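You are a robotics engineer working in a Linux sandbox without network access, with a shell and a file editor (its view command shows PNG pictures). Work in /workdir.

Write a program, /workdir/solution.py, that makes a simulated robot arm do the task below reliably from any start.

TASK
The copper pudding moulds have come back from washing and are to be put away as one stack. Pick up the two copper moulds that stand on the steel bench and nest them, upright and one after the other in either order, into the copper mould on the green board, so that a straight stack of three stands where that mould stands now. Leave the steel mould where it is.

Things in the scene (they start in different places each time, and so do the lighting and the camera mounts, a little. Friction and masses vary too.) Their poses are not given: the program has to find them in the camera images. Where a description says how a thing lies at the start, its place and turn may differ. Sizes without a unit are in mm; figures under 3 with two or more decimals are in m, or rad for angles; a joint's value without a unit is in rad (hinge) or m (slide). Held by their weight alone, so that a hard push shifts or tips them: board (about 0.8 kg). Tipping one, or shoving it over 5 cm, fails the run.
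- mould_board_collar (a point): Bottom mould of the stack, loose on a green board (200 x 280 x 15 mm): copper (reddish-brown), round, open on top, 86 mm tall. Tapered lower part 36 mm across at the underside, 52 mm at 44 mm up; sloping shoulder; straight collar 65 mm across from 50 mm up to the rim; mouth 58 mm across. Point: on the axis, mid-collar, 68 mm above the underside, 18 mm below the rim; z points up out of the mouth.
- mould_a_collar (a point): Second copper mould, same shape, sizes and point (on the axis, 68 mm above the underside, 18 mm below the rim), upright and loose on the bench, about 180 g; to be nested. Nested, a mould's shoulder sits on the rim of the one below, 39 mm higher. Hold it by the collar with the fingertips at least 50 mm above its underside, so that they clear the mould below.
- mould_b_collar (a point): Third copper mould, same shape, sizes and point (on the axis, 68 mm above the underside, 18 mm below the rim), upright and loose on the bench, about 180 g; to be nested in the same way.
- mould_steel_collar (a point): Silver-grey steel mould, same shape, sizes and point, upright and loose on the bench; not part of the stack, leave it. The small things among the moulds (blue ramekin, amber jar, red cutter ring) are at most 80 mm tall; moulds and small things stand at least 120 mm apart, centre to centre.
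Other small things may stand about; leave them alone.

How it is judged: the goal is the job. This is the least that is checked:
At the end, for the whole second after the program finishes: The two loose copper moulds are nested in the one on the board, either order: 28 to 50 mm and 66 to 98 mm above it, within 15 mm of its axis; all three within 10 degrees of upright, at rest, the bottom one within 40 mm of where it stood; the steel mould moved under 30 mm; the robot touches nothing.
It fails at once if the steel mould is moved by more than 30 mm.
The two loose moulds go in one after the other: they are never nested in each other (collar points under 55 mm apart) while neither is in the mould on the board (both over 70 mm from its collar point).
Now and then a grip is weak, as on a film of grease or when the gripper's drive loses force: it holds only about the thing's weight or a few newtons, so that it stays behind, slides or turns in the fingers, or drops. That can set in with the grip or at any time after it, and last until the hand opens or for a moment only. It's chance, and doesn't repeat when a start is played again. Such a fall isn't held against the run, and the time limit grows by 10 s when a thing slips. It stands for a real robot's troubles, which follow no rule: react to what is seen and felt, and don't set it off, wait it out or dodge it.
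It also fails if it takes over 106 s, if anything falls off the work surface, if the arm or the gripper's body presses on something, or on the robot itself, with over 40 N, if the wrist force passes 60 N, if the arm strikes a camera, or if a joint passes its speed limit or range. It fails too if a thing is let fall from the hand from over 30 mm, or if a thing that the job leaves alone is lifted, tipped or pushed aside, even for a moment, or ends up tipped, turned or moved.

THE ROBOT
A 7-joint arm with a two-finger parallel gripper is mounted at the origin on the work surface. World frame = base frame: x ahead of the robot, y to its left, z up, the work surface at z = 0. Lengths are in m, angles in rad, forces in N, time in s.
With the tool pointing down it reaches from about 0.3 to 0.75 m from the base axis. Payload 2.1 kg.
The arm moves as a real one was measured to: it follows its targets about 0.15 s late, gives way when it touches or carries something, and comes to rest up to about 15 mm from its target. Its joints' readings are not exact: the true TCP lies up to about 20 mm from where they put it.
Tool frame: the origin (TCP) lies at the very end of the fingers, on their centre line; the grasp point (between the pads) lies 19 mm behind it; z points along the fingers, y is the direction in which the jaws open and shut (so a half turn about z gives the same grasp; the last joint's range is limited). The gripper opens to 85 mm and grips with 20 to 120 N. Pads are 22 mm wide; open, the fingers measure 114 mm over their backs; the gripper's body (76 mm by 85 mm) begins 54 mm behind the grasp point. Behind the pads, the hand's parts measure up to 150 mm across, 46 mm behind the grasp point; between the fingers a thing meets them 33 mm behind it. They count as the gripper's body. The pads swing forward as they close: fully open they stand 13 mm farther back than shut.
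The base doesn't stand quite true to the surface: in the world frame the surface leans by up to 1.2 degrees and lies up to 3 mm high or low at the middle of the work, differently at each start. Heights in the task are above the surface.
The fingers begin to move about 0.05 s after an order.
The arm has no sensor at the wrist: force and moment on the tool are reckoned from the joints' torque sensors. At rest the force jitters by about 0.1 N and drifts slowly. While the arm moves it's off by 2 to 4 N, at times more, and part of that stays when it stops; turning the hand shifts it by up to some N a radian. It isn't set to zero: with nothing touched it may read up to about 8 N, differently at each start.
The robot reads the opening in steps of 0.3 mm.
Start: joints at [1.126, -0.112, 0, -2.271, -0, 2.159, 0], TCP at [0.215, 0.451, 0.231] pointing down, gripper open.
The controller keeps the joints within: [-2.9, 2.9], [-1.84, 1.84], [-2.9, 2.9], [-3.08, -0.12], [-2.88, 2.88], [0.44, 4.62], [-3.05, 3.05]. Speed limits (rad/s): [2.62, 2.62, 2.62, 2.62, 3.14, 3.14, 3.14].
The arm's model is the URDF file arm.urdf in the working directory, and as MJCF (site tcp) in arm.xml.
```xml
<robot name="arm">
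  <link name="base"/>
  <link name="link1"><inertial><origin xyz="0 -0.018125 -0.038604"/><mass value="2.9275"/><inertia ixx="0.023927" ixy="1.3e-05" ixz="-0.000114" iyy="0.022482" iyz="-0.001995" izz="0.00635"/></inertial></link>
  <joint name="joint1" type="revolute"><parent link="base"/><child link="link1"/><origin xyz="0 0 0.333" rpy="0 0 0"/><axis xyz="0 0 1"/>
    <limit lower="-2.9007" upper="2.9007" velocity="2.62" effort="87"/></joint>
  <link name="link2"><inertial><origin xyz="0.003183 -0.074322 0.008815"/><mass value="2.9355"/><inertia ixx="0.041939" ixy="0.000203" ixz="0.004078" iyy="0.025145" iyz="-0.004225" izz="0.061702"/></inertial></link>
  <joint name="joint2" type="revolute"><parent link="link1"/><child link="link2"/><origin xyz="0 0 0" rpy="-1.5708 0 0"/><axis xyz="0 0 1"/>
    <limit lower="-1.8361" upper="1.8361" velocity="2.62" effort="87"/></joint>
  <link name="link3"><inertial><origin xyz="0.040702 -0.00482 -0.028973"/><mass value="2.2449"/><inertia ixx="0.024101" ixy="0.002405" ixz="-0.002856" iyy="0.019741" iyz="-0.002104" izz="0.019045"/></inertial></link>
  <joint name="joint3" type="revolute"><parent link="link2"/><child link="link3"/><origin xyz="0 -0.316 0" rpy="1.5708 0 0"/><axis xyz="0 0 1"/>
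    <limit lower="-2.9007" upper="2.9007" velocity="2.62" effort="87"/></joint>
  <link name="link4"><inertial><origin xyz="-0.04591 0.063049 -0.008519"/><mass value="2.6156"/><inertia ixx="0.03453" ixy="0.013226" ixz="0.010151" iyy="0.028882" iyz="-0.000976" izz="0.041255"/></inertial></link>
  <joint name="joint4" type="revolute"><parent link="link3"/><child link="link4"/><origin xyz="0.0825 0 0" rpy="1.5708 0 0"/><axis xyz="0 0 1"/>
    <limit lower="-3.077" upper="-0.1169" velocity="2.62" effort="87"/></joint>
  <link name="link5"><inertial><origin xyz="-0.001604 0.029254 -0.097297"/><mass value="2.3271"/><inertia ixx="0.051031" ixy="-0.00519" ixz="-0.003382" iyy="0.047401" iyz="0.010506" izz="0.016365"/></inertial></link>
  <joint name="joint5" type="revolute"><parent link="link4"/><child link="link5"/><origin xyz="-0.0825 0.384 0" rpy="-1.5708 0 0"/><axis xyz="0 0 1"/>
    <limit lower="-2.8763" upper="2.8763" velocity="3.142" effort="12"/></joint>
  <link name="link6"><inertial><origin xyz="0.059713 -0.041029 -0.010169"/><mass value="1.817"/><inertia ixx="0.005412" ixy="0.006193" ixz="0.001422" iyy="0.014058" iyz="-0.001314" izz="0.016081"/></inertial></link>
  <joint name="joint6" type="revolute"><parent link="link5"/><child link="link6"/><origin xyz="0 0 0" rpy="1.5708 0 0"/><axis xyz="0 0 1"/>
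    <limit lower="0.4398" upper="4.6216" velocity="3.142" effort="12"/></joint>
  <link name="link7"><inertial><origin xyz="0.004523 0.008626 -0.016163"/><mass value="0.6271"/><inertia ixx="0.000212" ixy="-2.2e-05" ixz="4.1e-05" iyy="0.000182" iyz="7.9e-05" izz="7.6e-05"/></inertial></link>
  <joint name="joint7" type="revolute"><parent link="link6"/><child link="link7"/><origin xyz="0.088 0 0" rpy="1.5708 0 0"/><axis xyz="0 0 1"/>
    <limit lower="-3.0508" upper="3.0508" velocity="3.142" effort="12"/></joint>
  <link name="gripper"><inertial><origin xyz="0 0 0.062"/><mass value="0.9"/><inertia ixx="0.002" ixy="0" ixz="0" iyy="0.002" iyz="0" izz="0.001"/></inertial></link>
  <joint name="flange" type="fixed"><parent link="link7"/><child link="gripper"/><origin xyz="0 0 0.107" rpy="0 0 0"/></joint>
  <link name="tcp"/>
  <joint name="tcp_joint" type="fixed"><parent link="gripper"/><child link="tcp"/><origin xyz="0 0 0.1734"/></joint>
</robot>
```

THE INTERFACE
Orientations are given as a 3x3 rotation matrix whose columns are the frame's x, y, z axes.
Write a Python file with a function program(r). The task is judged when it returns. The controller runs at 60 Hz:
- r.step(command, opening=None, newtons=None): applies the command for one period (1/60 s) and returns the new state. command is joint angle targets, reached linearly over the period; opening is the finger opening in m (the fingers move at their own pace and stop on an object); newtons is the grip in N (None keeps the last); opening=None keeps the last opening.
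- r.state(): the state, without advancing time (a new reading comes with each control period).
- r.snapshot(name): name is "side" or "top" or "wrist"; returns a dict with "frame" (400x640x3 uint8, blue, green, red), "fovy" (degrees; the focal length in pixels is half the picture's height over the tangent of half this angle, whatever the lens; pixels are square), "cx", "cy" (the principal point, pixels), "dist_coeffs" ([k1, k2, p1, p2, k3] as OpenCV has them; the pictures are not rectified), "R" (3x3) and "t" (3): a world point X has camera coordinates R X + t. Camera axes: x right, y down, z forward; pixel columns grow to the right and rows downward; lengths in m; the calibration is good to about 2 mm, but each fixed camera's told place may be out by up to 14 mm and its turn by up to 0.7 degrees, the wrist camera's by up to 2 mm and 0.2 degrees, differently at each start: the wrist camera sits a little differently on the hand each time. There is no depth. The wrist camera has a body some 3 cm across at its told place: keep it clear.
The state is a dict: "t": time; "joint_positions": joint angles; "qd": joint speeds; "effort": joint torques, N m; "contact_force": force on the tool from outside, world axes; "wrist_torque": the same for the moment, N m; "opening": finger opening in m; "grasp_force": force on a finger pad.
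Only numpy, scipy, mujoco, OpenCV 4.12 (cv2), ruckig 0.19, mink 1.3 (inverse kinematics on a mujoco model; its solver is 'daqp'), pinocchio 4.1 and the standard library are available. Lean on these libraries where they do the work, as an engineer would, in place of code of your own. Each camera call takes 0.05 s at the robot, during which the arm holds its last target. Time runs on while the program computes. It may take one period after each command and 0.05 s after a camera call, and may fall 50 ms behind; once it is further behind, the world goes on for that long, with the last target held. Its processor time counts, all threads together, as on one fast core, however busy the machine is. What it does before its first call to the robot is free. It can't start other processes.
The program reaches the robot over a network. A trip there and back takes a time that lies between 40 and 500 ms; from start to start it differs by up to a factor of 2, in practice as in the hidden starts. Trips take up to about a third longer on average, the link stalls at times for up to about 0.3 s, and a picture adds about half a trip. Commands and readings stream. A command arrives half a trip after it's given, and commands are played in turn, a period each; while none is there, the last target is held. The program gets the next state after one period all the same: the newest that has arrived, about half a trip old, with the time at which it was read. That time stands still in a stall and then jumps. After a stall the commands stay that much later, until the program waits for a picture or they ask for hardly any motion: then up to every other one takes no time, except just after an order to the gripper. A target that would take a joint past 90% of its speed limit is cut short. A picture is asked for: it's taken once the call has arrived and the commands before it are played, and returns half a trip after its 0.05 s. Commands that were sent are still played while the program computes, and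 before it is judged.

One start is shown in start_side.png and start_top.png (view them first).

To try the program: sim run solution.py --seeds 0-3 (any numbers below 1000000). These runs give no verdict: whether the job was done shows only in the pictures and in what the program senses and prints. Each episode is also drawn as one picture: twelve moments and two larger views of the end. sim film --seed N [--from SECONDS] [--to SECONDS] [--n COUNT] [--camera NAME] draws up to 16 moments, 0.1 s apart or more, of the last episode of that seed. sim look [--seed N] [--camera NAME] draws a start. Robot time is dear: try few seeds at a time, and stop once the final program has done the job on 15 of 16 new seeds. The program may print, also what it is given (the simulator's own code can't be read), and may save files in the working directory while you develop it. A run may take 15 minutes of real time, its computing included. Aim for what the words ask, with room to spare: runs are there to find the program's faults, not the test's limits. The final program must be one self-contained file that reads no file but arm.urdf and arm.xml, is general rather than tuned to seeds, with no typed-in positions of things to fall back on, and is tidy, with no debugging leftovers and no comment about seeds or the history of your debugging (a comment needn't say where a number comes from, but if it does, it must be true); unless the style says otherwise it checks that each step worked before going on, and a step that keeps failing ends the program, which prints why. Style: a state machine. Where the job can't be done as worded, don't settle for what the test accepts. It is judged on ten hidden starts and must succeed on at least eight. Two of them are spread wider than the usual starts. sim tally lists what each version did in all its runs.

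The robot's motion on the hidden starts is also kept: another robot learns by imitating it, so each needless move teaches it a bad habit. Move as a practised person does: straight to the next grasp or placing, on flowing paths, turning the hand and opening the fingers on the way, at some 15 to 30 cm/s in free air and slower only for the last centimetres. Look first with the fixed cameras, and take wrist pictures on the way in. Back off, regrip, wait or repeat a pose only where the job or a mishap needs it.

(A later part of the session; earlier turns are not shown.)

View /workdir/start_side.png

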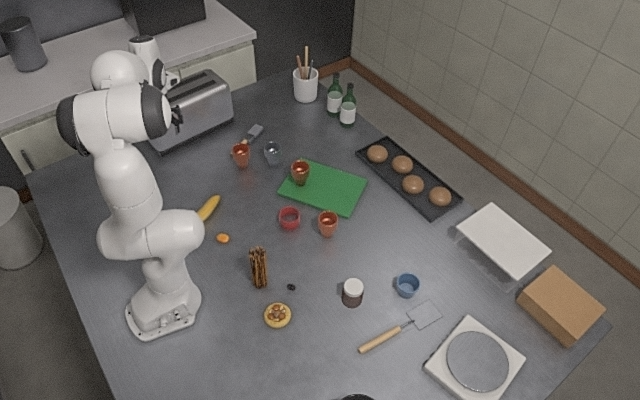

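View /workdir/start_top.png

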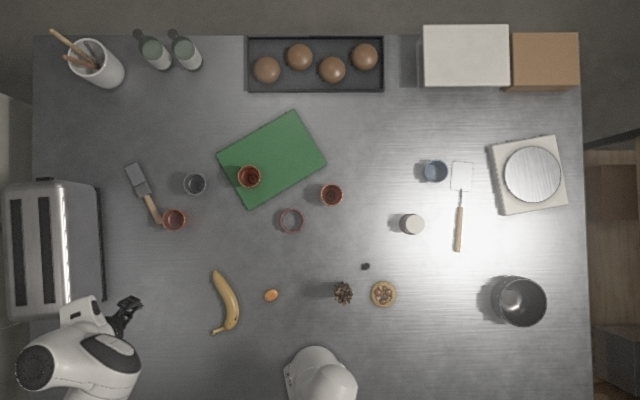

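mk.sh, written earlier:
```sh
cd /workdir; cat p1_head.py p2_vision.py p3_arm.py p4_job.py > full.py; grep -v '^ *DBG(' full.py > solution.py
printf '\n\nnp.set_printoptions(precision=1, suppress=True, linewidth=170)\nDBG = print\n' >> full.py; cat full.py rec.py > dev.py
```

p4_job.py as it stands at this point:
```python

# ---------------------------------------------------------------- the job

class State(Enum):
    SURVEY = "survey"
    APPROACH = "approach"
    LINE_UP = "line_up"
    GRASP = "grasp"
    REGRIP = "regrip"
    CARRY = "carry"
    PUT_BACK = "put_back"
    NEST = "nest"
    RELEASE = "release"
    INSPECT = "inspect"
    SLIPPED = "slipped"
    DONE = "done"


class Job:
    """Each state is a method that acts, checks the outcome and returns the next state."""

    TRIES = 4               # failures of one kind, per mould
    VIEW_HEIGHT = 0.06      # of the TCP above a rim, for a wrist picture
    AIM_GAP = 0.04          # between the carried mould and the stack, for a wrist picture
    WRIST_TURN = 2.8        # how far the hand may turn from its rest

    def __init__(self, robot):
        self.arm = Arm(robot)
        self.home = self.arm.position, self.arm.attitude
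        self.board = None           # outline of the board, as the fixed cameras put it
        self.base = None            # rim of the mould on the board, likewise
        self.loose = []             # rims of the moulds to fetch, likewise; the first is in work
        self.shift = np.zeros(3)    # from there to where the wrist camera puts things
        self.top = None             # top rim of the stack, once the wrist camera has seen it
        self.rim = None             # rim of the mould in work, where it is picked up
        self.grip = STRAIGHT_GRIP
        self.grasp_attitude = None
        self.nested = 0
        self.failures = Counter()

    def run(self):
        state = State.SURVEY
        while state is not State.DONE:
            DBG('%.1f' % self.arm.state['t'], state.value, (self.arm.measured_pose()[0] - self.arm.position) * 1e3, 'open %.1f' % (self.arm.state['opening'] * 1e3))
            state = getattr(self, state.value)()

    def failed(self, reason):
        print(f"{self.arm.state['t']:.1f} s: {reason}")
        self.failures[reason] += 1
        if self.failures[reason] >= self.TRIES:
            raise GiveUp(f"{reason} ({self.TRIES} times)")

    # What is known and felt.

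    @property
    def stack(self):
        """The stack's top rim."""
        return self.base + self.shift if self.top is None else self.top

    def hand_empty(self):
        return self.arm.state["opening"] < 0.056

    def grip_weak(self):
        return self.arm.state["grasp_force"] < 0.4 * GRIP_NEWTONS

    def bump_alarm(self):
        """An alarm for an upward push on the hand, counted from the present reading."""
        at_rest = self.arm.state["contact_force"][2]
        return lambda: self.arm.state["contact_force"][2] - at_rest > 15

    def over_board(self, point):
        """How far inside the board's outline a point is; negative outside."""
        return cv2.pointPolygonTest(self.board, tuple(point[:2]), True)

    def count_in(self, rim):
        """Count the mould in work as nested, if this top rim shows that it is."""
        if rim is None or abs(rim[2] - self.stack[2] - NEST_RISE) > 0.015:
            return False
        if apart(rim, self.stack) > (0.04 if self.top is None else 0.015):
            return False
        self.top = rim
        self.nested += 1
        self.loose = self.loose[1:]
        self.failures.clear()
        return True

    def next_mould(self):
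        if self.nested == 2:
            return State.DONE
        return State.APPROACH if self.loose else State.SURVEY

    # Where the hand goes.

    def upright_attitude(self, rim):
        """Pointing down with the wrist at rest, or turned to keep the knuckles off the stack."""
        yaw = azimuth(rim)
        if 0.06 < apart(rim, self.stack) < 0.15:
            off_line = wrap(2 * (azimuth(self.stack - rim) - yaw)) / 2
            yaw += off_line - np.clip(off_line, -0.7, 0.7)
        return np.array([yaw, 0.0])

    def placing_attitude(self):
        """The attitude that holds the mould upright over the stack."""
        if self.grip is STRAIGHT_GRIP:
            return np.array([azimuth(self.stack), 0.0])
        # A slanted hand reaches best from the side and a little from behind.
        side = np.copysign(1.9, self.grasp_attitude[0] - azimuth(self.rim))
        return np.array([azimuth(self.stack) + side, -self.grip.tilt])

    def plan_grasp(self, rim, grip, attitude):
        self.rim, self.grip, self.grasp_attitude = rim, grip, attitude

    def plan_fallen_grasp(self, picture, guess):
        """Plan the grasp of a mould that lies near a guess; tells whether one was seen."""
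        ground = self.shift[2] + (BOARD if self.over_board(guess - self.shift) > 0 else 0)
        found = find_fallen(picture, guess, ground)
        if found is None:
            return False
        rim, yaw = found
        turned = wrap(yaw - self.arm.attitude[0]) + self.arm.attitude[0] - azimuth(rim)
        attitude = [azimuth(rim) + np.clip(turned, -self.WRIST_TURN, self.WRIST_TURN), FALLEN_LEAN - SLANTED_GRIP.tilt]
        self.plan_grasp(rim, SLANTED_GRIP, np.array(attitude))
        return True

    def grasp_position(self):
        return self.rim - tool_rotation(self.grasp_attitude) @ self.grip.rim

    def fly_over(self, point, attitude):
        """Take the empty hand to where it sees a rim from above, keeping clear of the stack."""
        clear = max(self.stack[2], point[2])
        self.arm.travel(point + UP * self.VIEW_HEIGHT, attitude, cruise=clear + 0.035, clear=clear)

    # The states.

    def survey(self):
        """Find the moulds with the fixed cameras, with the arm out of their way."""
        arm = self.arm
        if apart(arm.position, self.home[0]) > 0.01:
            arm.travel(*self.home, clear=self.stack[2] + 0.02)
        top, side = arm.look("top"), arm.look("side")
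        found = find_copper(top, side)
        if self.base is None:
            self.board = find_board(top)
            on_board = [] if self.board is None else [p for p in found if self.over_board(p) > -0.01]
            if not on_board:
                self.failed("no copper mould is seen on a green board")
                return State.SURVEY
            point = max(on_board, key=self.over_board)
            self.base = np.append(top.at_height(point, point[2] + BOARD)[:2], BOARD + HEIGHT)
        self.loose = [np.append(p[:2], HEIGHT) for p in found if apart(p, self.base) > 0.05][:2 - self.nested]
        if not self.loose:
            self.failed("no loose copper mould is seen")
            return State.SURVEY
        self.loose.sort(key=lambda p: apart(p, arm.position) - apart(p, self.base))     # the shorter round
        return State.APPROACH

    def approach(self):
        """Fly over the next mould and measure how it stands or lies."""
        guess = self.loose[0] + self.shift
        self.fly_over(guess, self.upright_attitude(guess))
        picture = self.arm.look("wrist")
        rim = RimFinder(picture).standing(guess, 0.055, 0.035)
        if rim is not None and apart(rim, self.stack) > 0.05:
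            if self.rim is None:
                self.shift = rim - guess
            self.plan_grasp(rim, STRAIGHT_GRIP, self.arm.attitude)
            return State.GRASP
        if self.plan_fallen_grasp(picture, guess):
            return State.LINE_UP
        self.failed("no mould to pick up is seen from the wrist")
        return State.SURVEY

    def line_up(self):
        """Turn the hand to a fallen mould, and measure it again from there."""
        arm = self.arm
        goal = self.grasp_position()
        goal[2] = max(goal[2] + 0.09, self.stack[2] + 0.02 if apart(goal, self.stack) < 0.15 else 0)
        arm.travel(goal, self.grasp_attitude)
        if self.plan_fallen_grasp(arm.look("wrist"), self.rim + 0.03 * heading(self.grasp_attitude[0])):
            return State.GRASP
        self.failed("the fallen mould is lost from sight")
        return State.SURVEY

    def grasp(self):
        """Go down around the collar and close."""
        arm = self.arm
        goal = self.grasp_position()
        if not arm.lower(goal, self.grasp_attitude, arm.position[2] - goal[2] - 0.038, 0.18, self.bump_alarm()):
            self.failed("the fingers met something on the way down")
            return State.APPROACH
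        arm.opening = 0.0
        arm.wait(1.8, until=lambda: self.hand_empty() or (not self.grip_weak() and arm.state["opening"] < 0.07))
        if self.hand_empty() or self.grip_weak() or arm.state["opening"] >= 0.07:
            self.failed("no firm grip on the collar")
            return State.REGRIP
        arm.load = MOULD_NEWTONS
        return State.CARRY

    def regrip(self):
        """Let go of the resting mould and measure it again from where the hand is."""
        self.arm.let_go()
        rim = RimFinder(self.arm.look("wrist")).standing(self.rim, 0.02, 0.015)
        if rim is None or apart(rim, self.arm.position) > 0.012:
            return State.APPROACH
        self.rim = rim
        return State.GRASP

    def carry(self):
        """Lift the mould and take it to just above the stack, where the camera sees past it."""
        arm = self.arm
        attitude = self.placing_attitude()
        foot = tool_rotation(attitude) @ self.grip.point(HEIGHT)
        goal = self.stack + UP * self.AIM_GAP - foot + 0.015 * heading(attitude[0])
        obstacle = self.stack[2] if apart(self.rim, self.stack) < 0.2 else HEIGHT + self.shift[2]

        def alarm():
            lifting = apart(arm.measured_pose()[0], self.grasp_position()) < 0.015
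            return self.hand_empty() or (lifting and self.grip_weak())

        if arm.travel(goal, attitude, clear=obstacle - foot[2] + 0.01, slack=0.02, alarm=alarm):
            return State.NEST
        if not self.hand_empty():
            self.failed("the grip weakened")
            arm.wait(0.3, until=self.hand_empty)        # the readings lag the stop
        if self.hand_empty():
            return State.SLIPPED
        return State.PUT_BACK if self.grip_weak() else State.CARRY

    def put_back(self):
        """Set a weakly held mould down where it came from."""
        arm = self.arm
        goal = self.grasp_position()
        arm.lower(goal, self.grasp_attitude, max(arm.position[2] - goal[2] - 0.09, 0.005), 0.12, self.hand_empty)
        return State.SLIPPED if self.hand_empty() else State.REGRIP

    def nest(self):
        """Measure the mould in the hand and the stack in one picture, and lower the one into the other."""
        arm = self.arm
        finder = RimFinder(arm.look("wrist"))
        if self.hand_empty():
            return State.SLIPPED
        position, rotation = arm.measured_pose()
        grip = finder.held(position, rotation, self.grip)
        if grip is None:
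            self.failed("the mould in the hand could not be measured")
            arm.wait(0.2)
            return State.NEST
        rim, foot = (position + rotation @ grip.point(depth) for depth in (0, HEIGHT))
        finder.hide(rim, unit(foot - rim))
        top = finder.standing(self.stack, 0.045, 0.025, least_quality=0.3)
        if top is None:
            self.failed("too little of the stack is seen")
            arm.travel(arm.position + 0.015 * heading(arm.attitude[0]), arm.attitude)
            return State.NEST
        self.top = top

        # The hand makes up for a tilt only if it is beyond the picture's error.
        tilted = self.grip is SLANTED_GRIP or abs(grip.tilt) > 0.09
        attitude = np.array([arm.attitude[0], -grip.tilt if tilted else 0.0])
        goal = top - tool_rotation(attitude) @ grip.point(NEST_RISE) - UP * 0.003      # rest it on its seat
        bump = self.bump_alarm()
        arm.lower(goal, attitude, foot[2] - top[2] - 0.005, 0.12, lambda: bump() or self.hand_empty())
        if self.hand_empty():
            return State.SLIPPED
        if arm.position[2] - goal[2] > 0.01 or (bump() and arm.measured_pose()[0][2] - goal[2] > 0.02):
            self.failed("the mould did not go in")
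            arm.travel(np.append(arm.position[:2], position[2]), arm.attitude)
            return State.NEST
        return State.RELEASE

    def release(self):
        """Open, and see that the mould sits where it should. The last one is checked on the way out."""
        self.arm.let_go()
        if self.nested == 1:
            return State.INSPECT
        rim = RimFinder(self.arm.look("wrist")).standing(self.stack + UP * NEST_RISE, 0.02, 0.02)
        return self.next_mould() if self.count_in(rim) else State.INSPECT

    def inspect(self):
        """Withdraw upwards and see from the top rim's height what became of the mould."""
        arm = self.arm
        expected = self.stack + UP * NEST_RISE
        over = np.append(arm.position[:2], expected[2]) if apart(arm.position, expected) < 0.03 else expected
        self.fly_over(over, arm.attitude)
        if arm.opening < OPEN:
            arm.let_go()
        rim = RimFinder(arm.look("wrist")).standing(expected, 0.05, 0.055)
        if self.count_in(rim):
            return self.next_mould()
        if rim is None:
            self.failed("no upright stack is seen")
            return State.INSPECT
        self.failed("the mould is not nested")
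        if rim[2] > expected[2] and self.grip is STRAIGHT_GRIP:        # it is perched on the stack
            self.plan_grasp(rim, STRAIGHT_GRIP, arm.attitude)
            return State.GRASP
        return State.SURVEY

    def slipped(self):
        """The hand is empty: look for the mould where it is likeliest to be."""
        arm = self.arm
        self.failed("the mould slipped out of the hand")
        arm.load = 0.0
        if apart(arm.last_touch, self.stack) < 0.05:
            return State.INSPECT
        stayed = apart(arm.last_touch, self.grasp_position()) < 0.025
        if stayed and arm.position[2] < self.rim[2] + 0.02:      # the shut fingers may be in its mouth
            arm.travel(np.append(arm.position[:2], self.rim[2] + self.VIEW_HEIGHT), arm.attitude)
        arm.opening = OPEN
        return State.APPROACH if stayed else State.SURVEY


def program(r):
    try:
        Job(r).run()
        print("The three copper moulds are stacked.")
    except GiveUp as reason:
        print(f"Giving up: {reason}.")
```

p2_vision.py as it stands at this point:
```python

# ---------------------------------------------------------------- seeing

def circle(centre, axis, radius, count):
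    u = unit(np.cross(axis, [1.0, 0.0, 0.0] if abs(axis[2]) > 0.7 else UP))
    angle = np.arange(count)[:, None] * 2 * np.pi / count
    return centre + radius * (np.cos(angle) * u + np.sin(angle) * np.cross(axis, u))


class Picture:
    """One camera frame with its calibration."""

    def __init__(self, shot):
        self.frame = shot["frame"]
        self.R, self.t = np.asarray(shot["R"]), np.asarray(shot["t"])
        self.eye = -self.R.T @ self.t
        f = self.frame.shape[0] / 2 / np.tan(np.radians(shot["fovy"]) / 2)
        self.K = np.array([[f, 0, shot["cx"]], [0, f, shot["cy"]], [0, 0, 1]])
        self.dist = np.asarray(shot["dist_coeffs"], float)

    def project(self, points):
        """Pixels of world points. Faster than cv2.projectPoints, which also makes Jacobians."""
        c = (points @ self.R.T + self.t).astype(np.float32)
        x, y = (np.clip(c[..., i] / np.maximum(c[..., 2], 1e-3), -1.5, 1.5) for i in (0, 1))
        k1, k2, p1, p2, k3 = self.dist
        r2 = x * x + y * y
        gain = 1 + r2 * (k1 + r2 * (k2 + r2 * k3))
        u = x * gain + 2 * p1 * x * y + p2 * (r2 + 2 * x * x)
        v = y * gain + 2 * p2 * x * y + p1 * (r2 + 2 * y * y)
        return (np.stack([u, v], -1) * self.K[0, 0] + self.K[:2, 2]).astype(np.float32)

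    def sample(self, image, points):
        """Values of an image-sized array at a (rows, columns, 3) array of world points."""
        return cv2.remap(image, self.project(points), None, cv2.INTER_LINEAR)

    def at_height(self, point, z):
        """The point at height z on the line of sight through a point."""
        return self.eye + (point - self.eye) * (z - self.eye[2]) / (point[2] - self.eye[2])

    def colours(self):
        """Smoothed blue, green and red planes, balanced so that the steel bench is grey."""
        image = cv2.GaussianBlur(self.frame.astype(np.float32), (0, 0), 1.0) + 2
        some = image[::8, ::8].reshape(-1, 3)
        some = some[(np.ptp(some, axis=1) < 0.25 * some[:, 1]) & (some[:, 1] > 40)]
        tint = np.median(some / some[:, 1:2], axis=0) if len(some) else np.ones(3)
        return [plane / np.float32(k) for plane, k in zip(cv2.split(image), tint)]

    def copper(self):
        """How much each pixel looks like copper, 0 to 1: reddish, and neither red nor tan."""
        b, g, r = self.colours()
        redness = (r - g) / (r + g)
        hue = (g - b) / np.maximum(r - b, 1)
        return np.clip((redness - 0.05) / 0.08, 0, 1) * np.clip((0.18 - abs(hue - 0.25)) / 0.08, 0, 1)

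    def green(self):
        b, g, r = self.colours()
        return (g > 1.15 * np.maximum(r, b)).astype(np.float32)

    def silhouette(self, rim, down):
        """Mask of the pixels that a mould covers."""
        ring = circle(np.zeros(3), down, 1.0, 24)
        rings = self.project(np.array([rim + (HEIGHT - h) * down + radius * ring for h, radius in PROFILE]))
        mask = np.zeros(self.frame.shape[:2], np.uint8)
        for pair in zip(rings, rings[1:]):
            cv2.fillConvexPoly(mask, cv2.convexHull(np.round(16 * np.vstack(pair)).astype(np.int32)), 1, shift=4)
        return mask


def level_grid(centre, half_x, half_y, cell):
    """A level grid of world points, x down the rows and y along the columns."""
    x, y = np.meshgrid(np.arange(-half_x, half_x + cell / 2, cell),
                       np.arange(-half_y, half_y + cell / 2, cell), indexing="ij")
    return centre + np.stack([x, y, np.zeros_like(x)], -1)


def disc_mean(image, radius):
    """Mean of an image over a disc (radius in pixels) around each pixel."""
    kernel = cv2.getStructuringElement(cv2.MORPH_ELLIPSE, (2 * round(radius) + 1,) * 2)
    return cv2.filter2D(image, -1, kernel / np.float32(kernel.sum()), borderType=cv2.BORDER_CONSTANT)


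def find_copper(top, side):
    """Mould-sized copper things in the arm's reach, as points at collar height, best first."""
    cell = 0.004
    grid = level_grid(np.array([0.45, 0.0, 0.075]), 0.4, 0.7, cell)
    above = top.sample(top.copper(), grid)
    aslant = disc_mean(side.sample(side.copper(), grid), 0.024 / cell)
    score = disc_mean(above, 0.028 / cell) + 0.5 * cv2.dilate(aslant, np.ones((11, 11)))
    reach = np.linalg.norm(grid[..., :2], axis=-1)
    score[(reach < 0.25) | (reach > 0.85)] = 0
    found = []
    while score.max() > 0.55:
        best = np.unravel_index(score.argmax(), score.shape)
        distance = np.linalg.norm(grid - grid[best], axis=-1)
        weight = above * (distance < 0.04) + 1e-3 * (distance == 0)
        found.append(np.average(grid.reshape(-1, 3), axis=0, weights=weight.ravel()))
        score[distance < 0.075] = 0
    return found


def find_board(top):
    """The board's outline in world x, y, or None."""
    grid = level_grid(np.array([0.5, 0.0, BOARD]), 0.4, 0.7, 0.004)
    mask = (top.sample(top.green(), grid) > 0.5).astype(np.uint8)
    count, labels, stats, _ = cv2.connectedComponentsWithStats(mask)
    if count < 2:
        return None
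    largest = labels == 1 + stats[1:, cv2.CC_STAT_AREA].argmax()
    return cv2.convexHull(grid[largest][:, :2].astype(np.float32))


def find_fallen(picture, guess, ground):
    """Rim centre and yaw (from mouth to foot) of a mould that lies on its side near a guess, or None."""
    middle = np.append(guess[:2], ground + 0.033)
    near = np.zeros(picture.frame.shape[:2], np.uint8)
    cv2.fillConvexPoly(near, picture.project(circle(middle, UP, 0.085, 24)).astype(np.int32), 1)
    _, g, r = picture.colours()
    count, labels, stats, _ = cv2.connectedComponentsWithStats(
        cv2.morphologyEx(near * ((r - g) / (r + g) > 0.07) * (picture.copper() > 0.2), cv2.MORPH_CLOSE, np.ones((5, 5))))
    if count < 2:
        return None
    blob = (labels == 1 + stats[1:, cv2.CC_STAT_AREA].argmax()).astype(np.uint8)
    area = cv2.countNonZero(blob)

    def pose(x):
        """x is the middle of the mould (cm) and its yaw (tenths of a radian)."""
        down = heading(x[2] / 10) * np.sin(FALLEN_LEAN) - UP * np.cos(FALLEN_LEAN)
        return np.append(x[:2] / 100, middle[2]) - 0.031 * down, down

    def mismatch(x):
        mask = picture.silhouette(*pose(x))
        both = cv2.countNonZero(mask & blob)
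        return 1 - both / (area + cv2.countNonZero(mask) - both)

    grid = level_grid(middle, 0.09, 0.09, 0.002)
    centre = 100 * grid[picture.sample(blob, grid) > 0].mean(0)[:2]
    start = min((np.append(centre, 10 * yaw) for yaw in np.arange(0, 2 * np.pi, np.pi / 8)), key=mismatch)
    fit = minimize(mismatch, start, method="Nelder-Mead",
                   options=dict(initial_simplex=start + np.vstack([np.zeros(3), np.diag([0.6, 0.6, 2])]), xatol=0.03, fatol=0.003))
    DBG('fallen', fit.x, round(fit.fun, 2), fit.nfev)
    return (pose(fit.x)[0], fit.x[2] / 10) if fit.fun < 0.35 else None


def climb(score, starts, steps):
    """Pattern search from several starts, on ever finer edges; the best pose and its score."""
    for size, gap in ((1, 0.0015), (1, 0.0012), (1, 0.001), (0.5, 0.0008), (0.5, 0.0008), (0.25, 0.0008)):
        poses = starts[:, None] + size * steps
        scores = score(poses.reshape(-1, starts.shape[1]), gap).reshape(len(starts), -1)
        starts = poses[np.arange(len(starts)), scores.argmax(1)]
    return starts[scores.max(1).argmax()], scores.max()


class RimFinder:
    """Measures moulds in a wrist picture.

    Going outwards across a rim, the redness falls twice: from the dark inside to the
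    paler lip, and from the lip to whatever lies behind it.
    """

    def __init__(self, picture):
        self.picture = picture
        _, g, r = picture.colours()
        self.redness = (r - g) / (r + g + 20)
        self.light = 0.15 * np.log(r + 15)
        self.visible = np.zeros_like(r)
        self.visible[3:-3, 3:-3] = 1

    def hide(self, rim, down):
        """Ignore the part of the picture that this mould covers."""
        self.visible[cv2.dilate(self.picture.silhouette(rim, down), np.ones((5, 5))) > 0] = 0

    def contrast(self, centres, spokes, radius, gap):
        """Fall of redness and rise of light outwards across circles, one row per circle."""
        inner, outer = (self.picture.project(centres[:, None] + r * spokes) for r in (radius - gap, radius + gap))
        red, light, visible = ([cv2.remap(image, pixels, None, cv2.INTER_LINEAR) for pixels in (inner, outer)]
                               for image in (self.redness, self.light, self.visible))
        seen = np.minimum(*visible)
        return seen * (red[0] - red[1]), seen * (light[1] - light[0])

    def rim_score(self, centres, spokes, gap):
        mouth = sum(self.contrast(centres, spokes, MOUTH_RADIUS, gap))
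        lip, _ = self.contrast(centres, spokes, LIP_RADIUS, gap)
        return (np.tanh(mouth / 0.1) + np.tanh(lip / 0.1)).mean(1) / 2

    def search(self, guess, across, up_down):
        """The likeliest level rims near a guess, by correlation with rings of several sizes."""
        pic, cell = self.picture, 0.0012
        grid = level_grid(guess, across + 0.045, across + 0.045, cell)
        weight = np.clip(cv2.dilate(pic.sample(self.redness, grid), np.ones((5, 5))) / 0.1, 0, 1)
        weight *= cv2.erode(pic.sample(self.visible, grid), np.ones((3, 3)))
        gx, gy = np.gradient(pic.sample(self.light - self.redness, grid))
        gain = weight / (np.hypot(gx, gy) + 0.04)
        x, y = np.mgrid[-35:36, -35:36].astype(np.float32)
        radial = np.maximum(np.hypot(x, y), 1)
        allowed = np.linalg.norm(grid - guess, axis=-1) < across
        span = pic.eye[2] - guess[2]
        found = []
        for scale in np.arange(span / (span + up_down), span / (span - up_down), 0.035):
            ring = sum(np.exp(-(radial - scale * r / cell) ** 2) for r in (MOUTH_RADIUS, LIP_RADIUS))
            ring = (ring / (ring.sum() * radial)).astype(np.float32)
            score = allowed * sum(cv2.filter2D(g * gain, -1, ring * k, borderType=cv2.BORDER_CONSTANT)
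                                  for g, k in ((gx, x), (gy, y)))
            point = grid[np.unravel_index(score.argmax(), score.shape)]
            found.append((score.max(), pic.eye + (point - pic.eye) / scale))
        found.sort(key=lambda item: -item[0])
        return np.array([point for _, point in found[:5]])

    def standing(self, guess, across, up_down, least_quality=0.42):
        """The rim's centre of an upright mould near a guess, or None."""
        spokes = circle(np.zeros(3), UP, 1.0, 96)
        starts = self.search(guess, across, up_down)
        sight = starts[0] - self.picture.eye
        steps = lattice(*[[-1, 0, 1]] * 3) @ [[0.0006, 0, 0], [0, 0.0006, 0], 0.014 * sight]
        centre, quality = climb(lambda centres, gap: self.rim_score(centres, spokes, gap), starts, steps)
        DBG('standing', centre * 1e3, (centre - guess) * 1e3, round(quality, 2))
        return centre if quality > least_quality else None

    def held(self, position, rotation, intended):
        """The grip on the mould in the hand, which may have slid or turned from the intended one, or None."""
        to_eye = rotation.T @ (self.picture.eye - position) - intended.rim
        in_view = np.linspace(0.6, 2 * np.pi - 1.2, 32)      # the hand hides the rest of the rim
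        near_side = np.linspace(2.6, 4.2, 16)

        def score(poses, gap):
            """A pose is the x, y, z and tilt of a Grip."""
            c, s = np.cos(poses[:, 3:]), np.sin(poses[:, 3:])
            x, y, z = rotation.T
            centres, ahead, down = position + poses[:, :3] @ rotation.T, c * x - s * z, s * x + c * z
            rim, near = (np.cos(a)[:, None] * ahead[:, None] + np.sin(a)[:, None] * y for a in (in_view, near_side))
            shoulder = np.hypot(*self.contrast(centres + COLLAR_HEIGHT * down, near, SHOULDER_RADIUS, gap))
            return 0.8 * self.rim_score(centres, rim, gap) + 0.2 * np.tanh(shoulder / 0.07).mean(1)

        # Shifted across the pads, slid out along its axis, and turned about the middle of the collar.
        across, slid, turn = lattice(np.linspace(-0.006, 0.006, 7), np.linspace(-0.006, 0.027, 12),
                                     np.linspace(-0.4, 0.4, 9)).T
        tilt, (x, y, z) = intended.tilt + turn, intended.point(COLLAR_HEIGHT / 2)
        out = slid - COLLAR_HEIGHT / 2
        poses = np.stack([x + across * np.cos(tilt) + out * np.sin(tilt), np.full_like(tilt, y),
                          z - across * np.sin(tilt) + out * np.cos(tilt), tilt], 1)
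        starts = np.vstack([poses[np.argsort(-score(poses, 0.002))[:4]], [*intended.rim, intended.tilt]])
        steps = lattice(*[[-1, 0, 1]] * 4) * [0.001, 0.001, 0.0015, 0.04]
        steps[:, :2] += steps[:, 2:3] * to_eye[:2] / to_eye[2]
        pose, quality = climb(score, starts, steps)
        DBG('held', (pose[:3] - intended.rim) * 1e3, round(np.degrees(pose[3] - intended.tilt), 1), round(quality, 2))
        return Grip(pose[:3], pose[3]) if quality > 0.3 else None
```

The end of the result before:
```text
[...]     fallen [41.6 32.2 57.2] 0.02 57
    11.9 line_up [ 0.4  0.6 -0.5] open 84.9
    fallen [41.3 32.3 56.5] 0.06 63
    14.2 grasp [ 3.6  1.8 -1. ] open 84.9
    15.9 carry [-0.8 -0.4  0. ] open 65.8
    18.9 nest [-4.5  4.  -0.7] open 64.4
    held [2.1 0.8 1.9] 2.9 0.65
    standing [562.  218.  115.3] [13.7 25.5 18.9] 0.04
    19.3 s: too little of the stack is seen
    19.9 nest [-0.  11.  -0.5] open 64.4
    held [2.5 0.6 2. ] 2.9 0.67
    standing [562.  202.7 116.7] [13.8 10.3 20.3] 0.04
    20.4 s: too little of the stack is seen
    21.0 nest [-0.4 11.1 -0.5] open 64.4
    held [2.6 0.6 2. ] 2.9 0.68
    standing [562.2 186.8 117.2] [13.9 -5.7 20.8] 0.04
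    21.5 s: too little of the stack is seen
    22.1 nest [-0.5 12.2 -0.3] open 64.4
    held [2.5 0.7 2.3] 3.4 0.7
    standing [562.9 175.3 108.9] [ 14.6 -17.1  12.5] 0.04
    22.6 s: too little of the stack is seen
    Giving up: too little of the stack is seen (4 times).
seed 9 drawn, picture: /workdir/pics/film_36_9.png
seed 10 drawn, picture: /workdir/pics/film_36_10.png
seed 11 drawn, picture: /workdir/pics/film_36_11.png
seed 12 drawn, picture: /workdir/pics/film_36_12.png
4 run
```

```bash
cd /workdir; cat > show.py <<'E'
import pickle,cv2,numpy as np,sys
ims=[]
for a in sys.argv[1:]:
    f,ix=a.split(':');W=[s for s in pickle.load(open('data/r_%s.pkl'%f,'rb'))['snaps'] if s[0]=='wrist']
    ims+=[W[int(i)][2]['frame'] for i in ix.split(',')]
ims+=[ims[0]*0]*(-len(ims)%3)
cv2.imwrite('pics/W.png',np.vstack([np.hstack(ims[i:i+3]) for i in range(0,len(ims),3)]))
E
python show.py 16310186:2,3,8 16310158:1,2,3 16310271:4,5,10 16311382:2,3,4
```

View /workdir/pics/W.png

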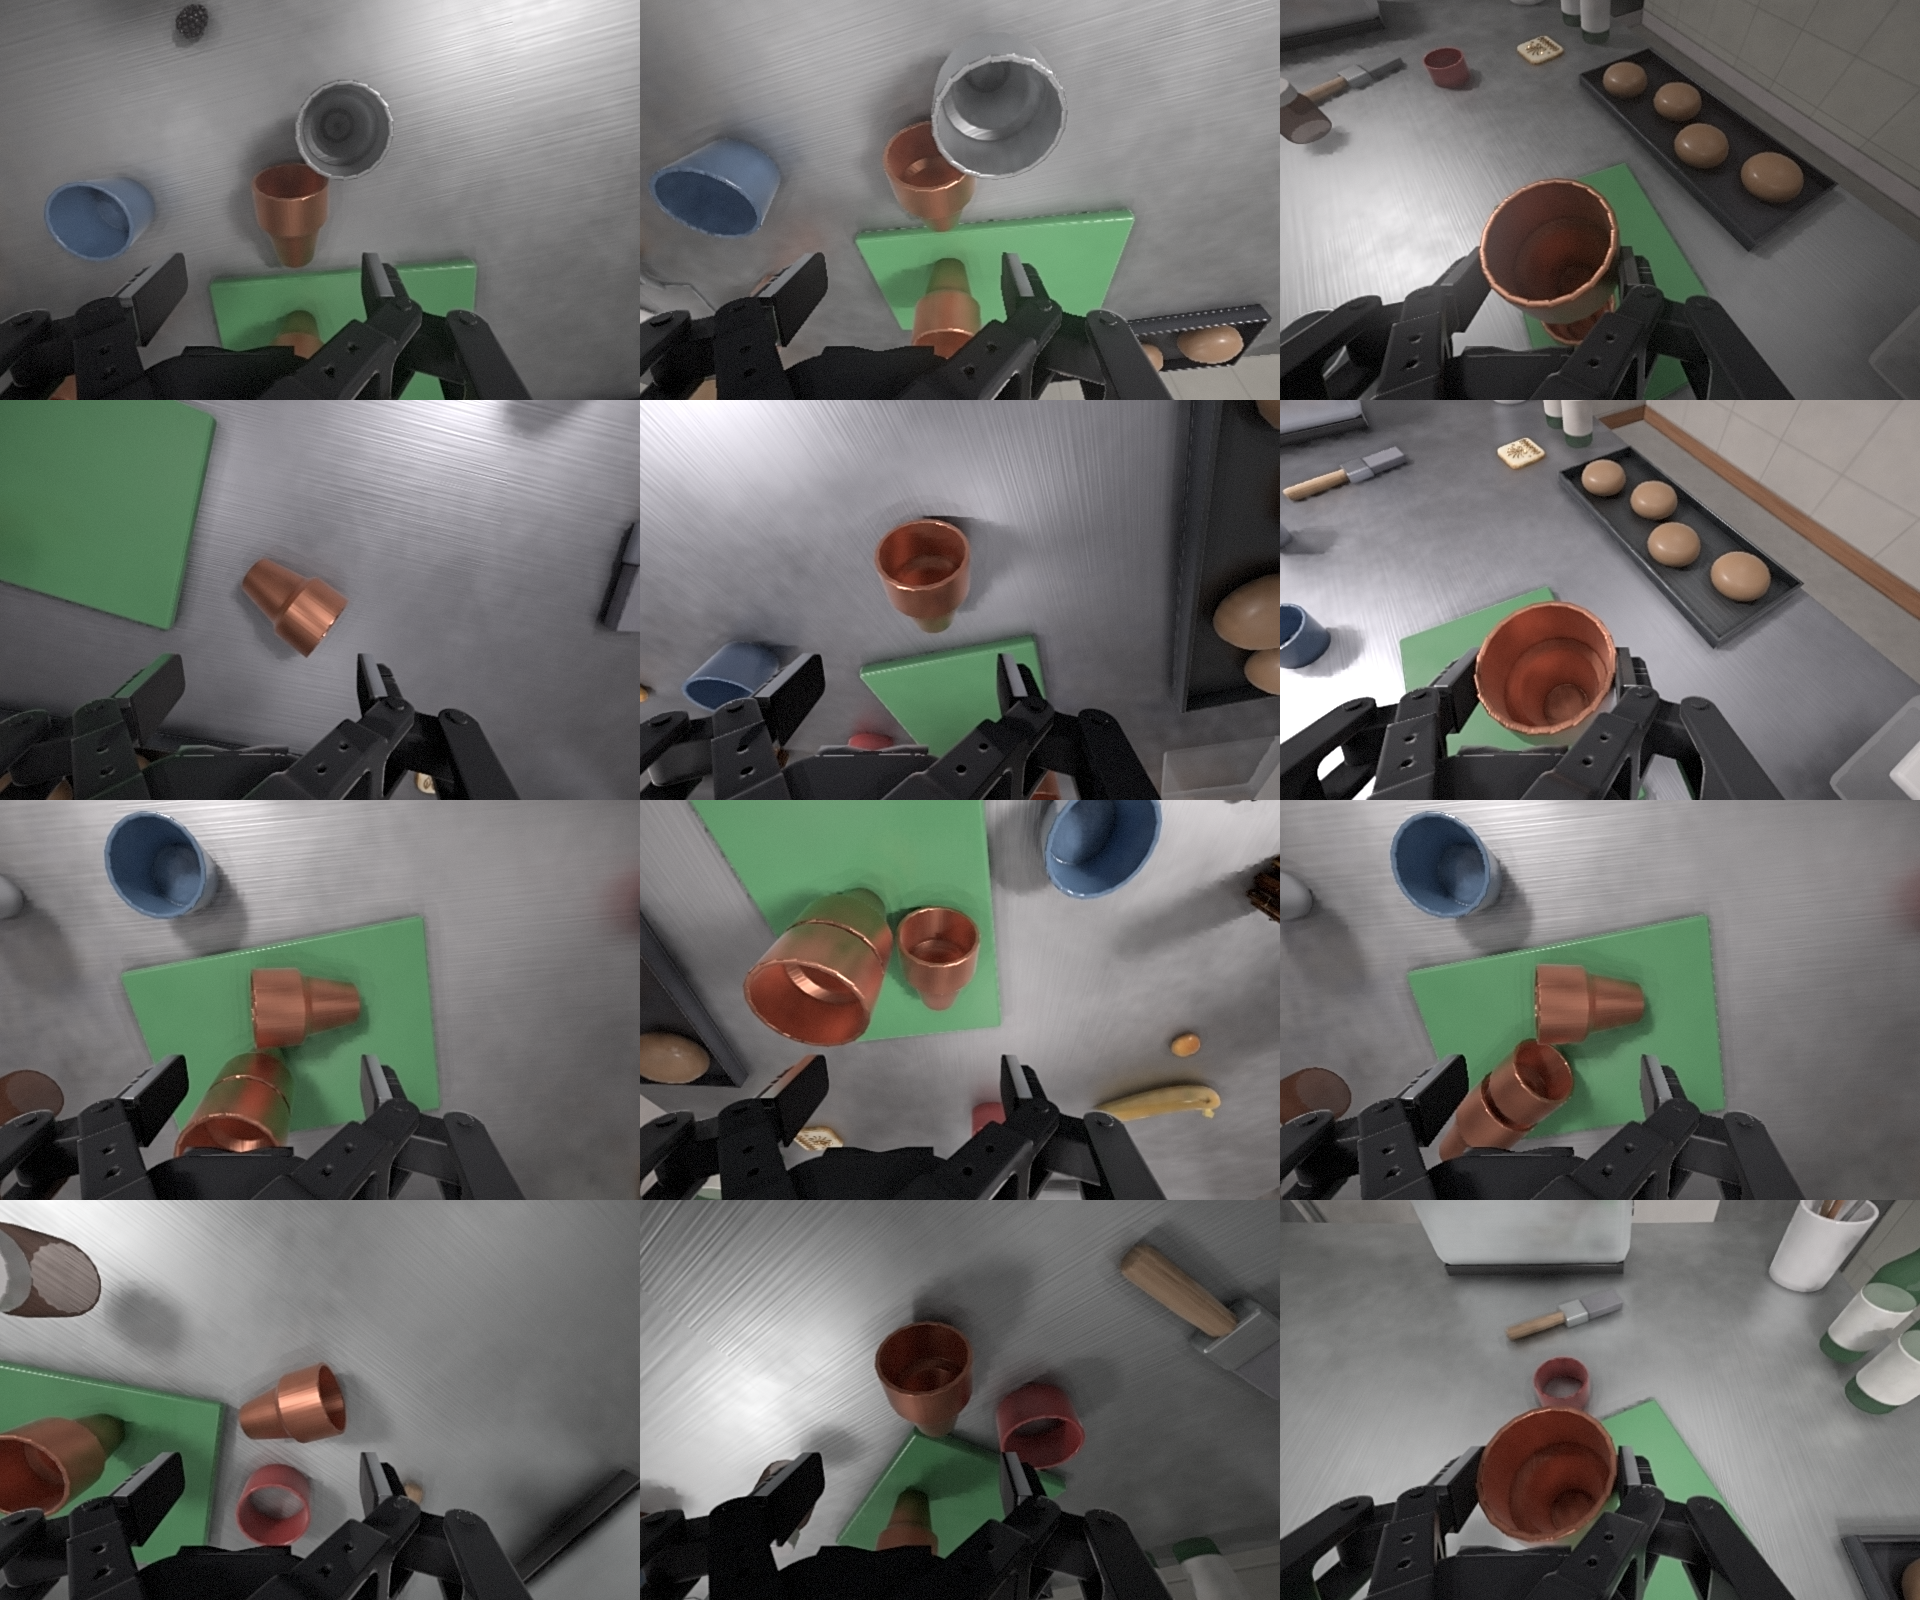

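```bash
cd /workdir; python - <<'E'
def rep(a,b):
    global s
    assert s.count(a)==1,a
    s=s.replace(a,b)
s=open('p4_job.py').read()
rep('''        goal = self.stack + UP * self.AIM_GAP - foot + 0.015 * heading(attitude[0])
''','''        stand_off = 0.008 if self.grip is STRAIGHT_GRIP else 0.17
        goal = self.stack + UP * self.AIM_GAP - foot + stand_off * heading(attitude[0])
''')
rep('''        arm = self.arm
        goal = self.grasp_position()
        goal[2] = max(''','''        arm = self.arm
        if not self.room_beside_stack():
            raise GiveUp("the fallen mould lies too close to the stack to be gripped")
        goal = self.grasp_position()
        goal[2] = max(''')
rep('''    def fly_over(''','''    def room_beside_stack(self):
        """Whether the hand's knuckles and its leaning body miss the stack at the planned grasp."""
        yaw, to_stack = self.grasp_attitude[0], self.stack - self.grasp_position()
        ahead, aside = to_stack @ heading(yaw), abs(to_stack @ heading(yaw + np.pi / 2))
        knuckles = np.hypot(max(abs(ahead + 0.02) - 0.03, 0), max(aside - 0.075, 0))
        body = np.hypot(max(abs(ahead + 0.05) - 0.045, 0), max(aside - 0.043, 0))
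        return min(knuckles, body) > LIP_RADIUS + 0.003

    def fly_over(''')
rep('''        if not arm.lower(goal, self.grasp_attitude, arm.position[2] - goal[2] - 0.038, 0.18, self.bump_alarm()):
''','''        speed = 0.18 if self.grip is STRAIGHT_GRIP else 0.05        # a fallen mould may lie among other things
        if not arm.lower(goal, self.grasp_attitude, arm.position[2] - goal[2] - 0.038, speed, self.bump_alarm()):
''')
rep('''        if not self.loose:
            self.failed("no loose copper mould is seen")
            return State.SURVEY
        self.loose.sort(key=lambda p: apart(p, arm.position) - apart(p, self.base))     # the shorter round
''','''        if self.lost and len(self.loose) < 2 - self.nested:
            self.loose, self.lost = [], False
            return State.INSPECT
        if not self.loose:
            self.failed("no loose copper mould is seen")
            return State.SURVEY
        if self.lost:
            self.loose.sort(key=lambda p: apart(p, arm.last_touch))
        else:
            self.loose.sort(key=lambda p: apart(p, arm.position) - apart(p, self.base))     # the shorter round
''')
rep('''        self.nested = 0
''','''        self.lost = False           # the mould in work has dropped and may be anywhere, even in the stack
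        self.nested = 0
''')
rep('''        self.loose = self.loose[1:]
''','''        self.loose, self.lost = self.loose[1:], False
''')
rep('''        arm.load = 0.0
        if apart(arm.last_touch, self.stack) < 0.05:''','''        arm.load, self.lost = 0.0, True
        if apart(arm.last_touch, self.stack) < 0.07:''')
rep('''        arm.load = MOULD_NEWTONS
''','''        arm.load, self.lost = MOULD_NEWTONS, False
''')
open('p4_job.py','w').write(s)
s=open('p2_vision.py').read()
rep("fit.fun < 0.35","fit.fun < 0.28")
rep("least_quality=0.42","least_quality=0.44")
open('p2_vision.py','w').write(s)
E
sh mk.sh;  mv data/r_* old/;  (cat full.py; echo "DROP_AT=(1.05,1.3)"; cat drop.py rec.py) > devd.py; sim run devd.py --seeds 10,12,13,14
```

```text
seed 10: ran (38.53 s, 0.47 s of it while the program computed)
  peaks (forces smoothed over 0.04 s; joint_speed as a share of its limit): {'wrist_N': 11.15, 'joint_speed': 0.56}
  printed:
    log /workdir/data/r_16592519.pkl
    0.0 survey [0. 0. 0.] open 85.4
    0.5 approach [ 0. -0.  0.] open 85.4
    standing [587.4 330.4  88.6] [ 4.2 -5.7  2.6] 0.67
    3.0 grasp [ 0.3  0.3 -0. ] open 84.9
    4.7 carry [-0.3 -0.9 -0.4] open 62.8
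    DROP 1.1666666666666667
    6.9 slipped [-14.6 102.2   2.7] open 16.1
    6.9 s: the mould slipped out of the hand
    6.9 survey [-14.6 102.2   2.7] open 16.1
    10.9 approach [-0.2  1.1 -0.6] open 84.9
    standing [594.9 213.7  62.2] [ -1.2  10.2 -26.4] 0.26
    fallen [60.3 20.9 49.1] 0.04 45
    13.5 line_up [1.4 1.2 1.3] open 84.9
    fallen [60.1 21.  49.1] 0.08 57
    16.0 grasp [-0.1 -0.3 -0.7] open 84.9
    18.6 carry [-0.9 -0.4  0.6] open 64.4
    22.6 nest [-0.8  3.7 -0.8] open 64.4
    held [0.2 1.8 1.1] 2.9 0.77
    standing [ 644.8 -137.5   87.8] [ -4.   12.7 -15.9] 0.56
    25.6 release [ 1.4 -0.7 16.3] open 64.4
    standing [ 642.6 -142.   141.1] [-2.2 -4.5 14.4] 0.82
    26.3 approach [-1.   0.2 -3.1] open 84.9
    standing [ 388.3 -328.7   84.3] [ 0.5 -1.4 -4.3] 0.68
    29.6 grasp [-1.   0.8 -0. ] open 84.9
    31.4 carry [-0.4 -0.4 -0.2] open 64.7
    33.4 nest [-16.6 -11.6   1.8] open 64.7
    held [-0.8  1.6 -1.9] -1.1 0.67
    standing [ 646.1 -147.6  135.7] [ 3.5 -5.6 -5.5] 0.45
    35.3 release [ 0.2 -0.4 11.5] open 64.7
    35.7 inspect [-0.2 -0.3  9.1] open 72.6
    standing [ 644.5 -146.8  183.7] [-1.6  0.8  9. ] 0.76
    The three copper moulds are stacked.
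seed 12: ran (26.87 s, 0.52 s of it while the program computed)
  peaks (forces smoothed over 0.04 s; joint_speed as a share of its limit): {'wrist_N': 10.18, 'joint_speed': 0.55}
  printed:
    log /workdir/data/r_16592649.pkl
    0.0 survey [0. 0. 0.] open 85.4
    0.7 approach [ 0. -0.  0.] open 85.4
    standing [362.6 360.7  81.4] [ -1.8 -10.6  -4.6] 0.72
    2.5 grasp [ 0.   0.7 -0.5] open 84.9
    4.5 carry [ 0.  -0.1  0.1] open 64.7
    DROP 1.15
    6.4 nest [-29.3  27.1   1.9] open 69.6
    6.9 slipped [0.9 0.5 1.9] open 0.0
    6.9 s: the mould slipped out of the hand
    6.9 survey [0.9 0.5 1.9] open 0.0
    9.9 approach [-0.6  0.9 -0.8] open 84.9
    standing [603.3 125.8  70.8] [  3.9   1.6 -10.6] 0.39
    fallen [60.7 12.7 20.4] 0.2 53
    12.8 line_up [ 0.5 -0.2 -0.2] open 84.9
    fallen [60.6 13.4 20.4] 0.09 46
    15.8 grasp [-0.7  0.7 -0.5] open 84.9
    18.4 carry [-1.8 -0.2  0.2] open 65.8
    21.6 nest [ 4.  -5.5 -1.5] open 65.0
    held [-2.   0.8 -5.3] 0.6 0.7
    standing [562.3 221.3  56.4] [ 14.1  28.9 -40. ] 0.18
    22.1 s: too little of the stack is seen
    22.7 nest [ 6.4 -8.6 -1. ] open 65.0
    held [-2.6  0.8 -5.4] 3.4 0.7
    standing [554.4 226.7  71.1] [  6.2  34.3 -25.3] 0.17
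    23.2 s: too little of the stack is seen
    23.8 nest [ 6.6 -9.  -1. ] open 65.0
    held [-2.8  0.7 -5.6] 4.0 0.7
    standing [553.1 227.3  74.3] [  4.8  34.9 -22.1] 0.16
    24.3 s: too little of the stack is seen
    24.9 nest [ 5.9 -8.2 -1. ] open 65.0
    held [-2.6  0.8 -5.4] 3.4 0.72
    standing [542.7 235.8  90.4] [-5.6 43.4 -6. ] 0.14
    25.4 s: too little of the stack is seen
    Giving up: too little of the stack is seen (4 times).
seed 13: ran (41.02 s, 0.62 s of it while the program computed)
  peaks (forces smoothed over 0.04 s; joint_speed as a share of its limit): {'wrist_N': 8.63, 'joint_speed': 0.61}
  printed:
    log /workdir/data/r_16592817.pkl
    0.0 survey [0. 0. 0.] open 85.4
    0.7 approach [ 0. -0. -0.] open 85.4
    standing [ 464.4 -120.9   84.8] [-12.2  -8.9  -1.2] 0.64
    3.9 grasp [ 0.6 -0.6 -0.9] open 84.9
    5.7 carry [-0.9 -0.9 -0.6] open 65.0
    DROP 1.1666666666666667
    7.4 nest [-28.4 -20.1  -0.5] open 72.1
    7.9 slipped [0.2 0.1 1.4] open 17.5
    7.9 s: the mould slipped out of the hand
    7.9 inspect [0.2 0.1 1.4] open 17.5
    standing [615.  -34.3 102.3] [ -1.1   1.7 -36.5] 0.77
    9.5 s: the mould is not nested
    9.5 survey [ 0.6  0.1 -0.5] open 84.9
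    13.2 approach [ 0.2  0.9 -0.6] open 84.9
    standing [ 470.9 -198.6   66.2] [-10.8  -4.7 -18.6] 0.26
    fallen [ 48.6 -19.9   6.3] 0.02 54
    16.7 line_up [ 0.5 -0.8 -0.8] open 84.9
    fallen [ 48.6 -19.8   6.3] 0.17 64
    18.8 grasp [ 2.1 -0.9 -1.7] open 84.9
    21.4 carry [-0.8  0.3 -0.5] open 64.7
    24.9 nest [ -9.2 -27.9  -0.8] open 64.4
    held [-0.6 -1.  -0.1] 4.6 0.76
    standing [618.  -37.9  99.1] [ 1.9 -1.9 -0.7] 0.51
    28.1 release [-1.7  0.6 11.4] open 64.2
    standing [616.9 -35.8 146.5] [-1.1  2.1  8.4] 0.76
    29.1 approach [-0.1 -0.4 -0.9] open 84.9
    standing [ 612.5 -254.5   82.5] [ 0.3  0.7 -2.3] 0.64
    32.2 grasp [-0.8 -0.4 -0.4] open 84.9
    34.0 carry [-1.1 -1.  -0.4] open 62.8
    35.8 nest [ -0.5 -12.1  -1.1] open 62.8
    held [ 0.2 -0.4 -1.9] -1.7 0.65
    standing [616.7 -35.9 144.4] [-0.2 -0.1 -2. ] 0.45
    37.6 release [-0.5 -0.5  7.4] open 62.8
    38.0 inspect [-0.3 -0.5  2.5] open 73.2
    standing [615.1 -32.9 184.5] [-1.6  2.9  1.1] 0.78
    The three copper moulds are stacked.
seed 14: ran (36.42 s, 0.68 s of it while the program computed)
  peaks (forces smoothed over 0.04 s; joint_speed as a share of its limit): {'wrist_N': 32.36, 'joint_speed': 0.77}
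  printed:
    log /workdir/data/r_16592148.pkl
    0.0 survey [0. 0. 0.] open 85.4
    0.6 approach [-0.  0.  0.] open 85.4
    standing [475.8 125.7  85.5] [  1.4 -11.6  -0.5] 0.56
    3.0 grasp [ 0.7  0.1 -0.7] open 84.9
    4.8 carry [-0.6 -0.7 -0.6] open 64.7
    DROP 1.05
    6.6 slipped [-5.1  1.2  3. ] open 37.7
    6.6 s: the mould slipped out of the hand
    6.6 survey [-5.1  1.2  3. ] open 37.7
    10.0 approach [-0.2  0.9 -0.8] open 84.9
    standing [658.9 215.9  58.8] [  7.6   8.5 -26.7] 0.2
    fallen [66.1 21.7 42.9] 0.04 53
    12.7 line_up [-0.2  0.4 -0.1] open 84.9
    fallen [66.  22.1 44.1] 0.17 114
    15.5 grasp [0.7 0.6 8. ] open 84.9
    18.1 s: no firm grip on the collar
    18.1 regrip [  4.7 -11.1  26.7] open 53.8
    standing [673.9 228.7  46.3] [  5.3 -20.7   5.2] 0.16
    18.9 approach [ 3.4 -3.6 12.9] open 84.9
    standing [654.6 221.5  58.8] [  3.3  14.2 -26.7] 0.2
    fallen [65.6 22.2 43.5] 0.04 53
    21.8 line_up [-0.5 -0.1 -0.3] open 84.9
    fallen [65.5 22.2 43. ] 0.06 55
    25.5 grasp [ 0.3 -1.4 -0. ] open 84.9
    28.0 carry [-1.4 -1.2  0.9] open 65.8
    31.5 nest [-0.8  3.1 -0.8] open 64.7
    held [-2.9 -0.1 -0.8] 5.7 0.65
    standing [713.6  19.1 127.1] [ 22.7 -58.3  26.6] 0.04
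    31.9 s: too little of the stack is seen
    32.5 nest [ 0.7  5.7 -0.5] open 64.7
    held [-2.4 -0.2 -1.1] 5.7 0.65
    standing [703.7  14.3 124.8] [ 12.7 -63.1  24.3] 0.03
    32.8 s: too little of the stack is seen
    33.5 nest [ 0.8  6.  -0.4] open 64.7
    held [-2.7 -0.4 -1. ] 5.7 0.65
    standing [701.   10.4 126.5] [ 10. -67.  26.] 0.02
    33.8 s: too little of the stack is seen
    34.3 nest [ 1.9 11.2 -0.3] open 64.7
    held [-2.5 -0.1 -0.6] 5.7 0.64
    standing [699.5   6.4 129.3] [  8.6 -70.9  28.8] 0.02
    34.9 s: too little of the stack is seen
    Giving up: too little of the stack is seen (4 times).
seed 10 drawn, picture: /workdir/pics/film_40_10.png
seed 12 drawn, picture: /workdir/pics/film_40_12.png
seed 13 drawn, picture: /workdir/pics/film_40_13.png
seed 14 drawn, picture: /workdir/pics/film_40_14.png
4 run
```

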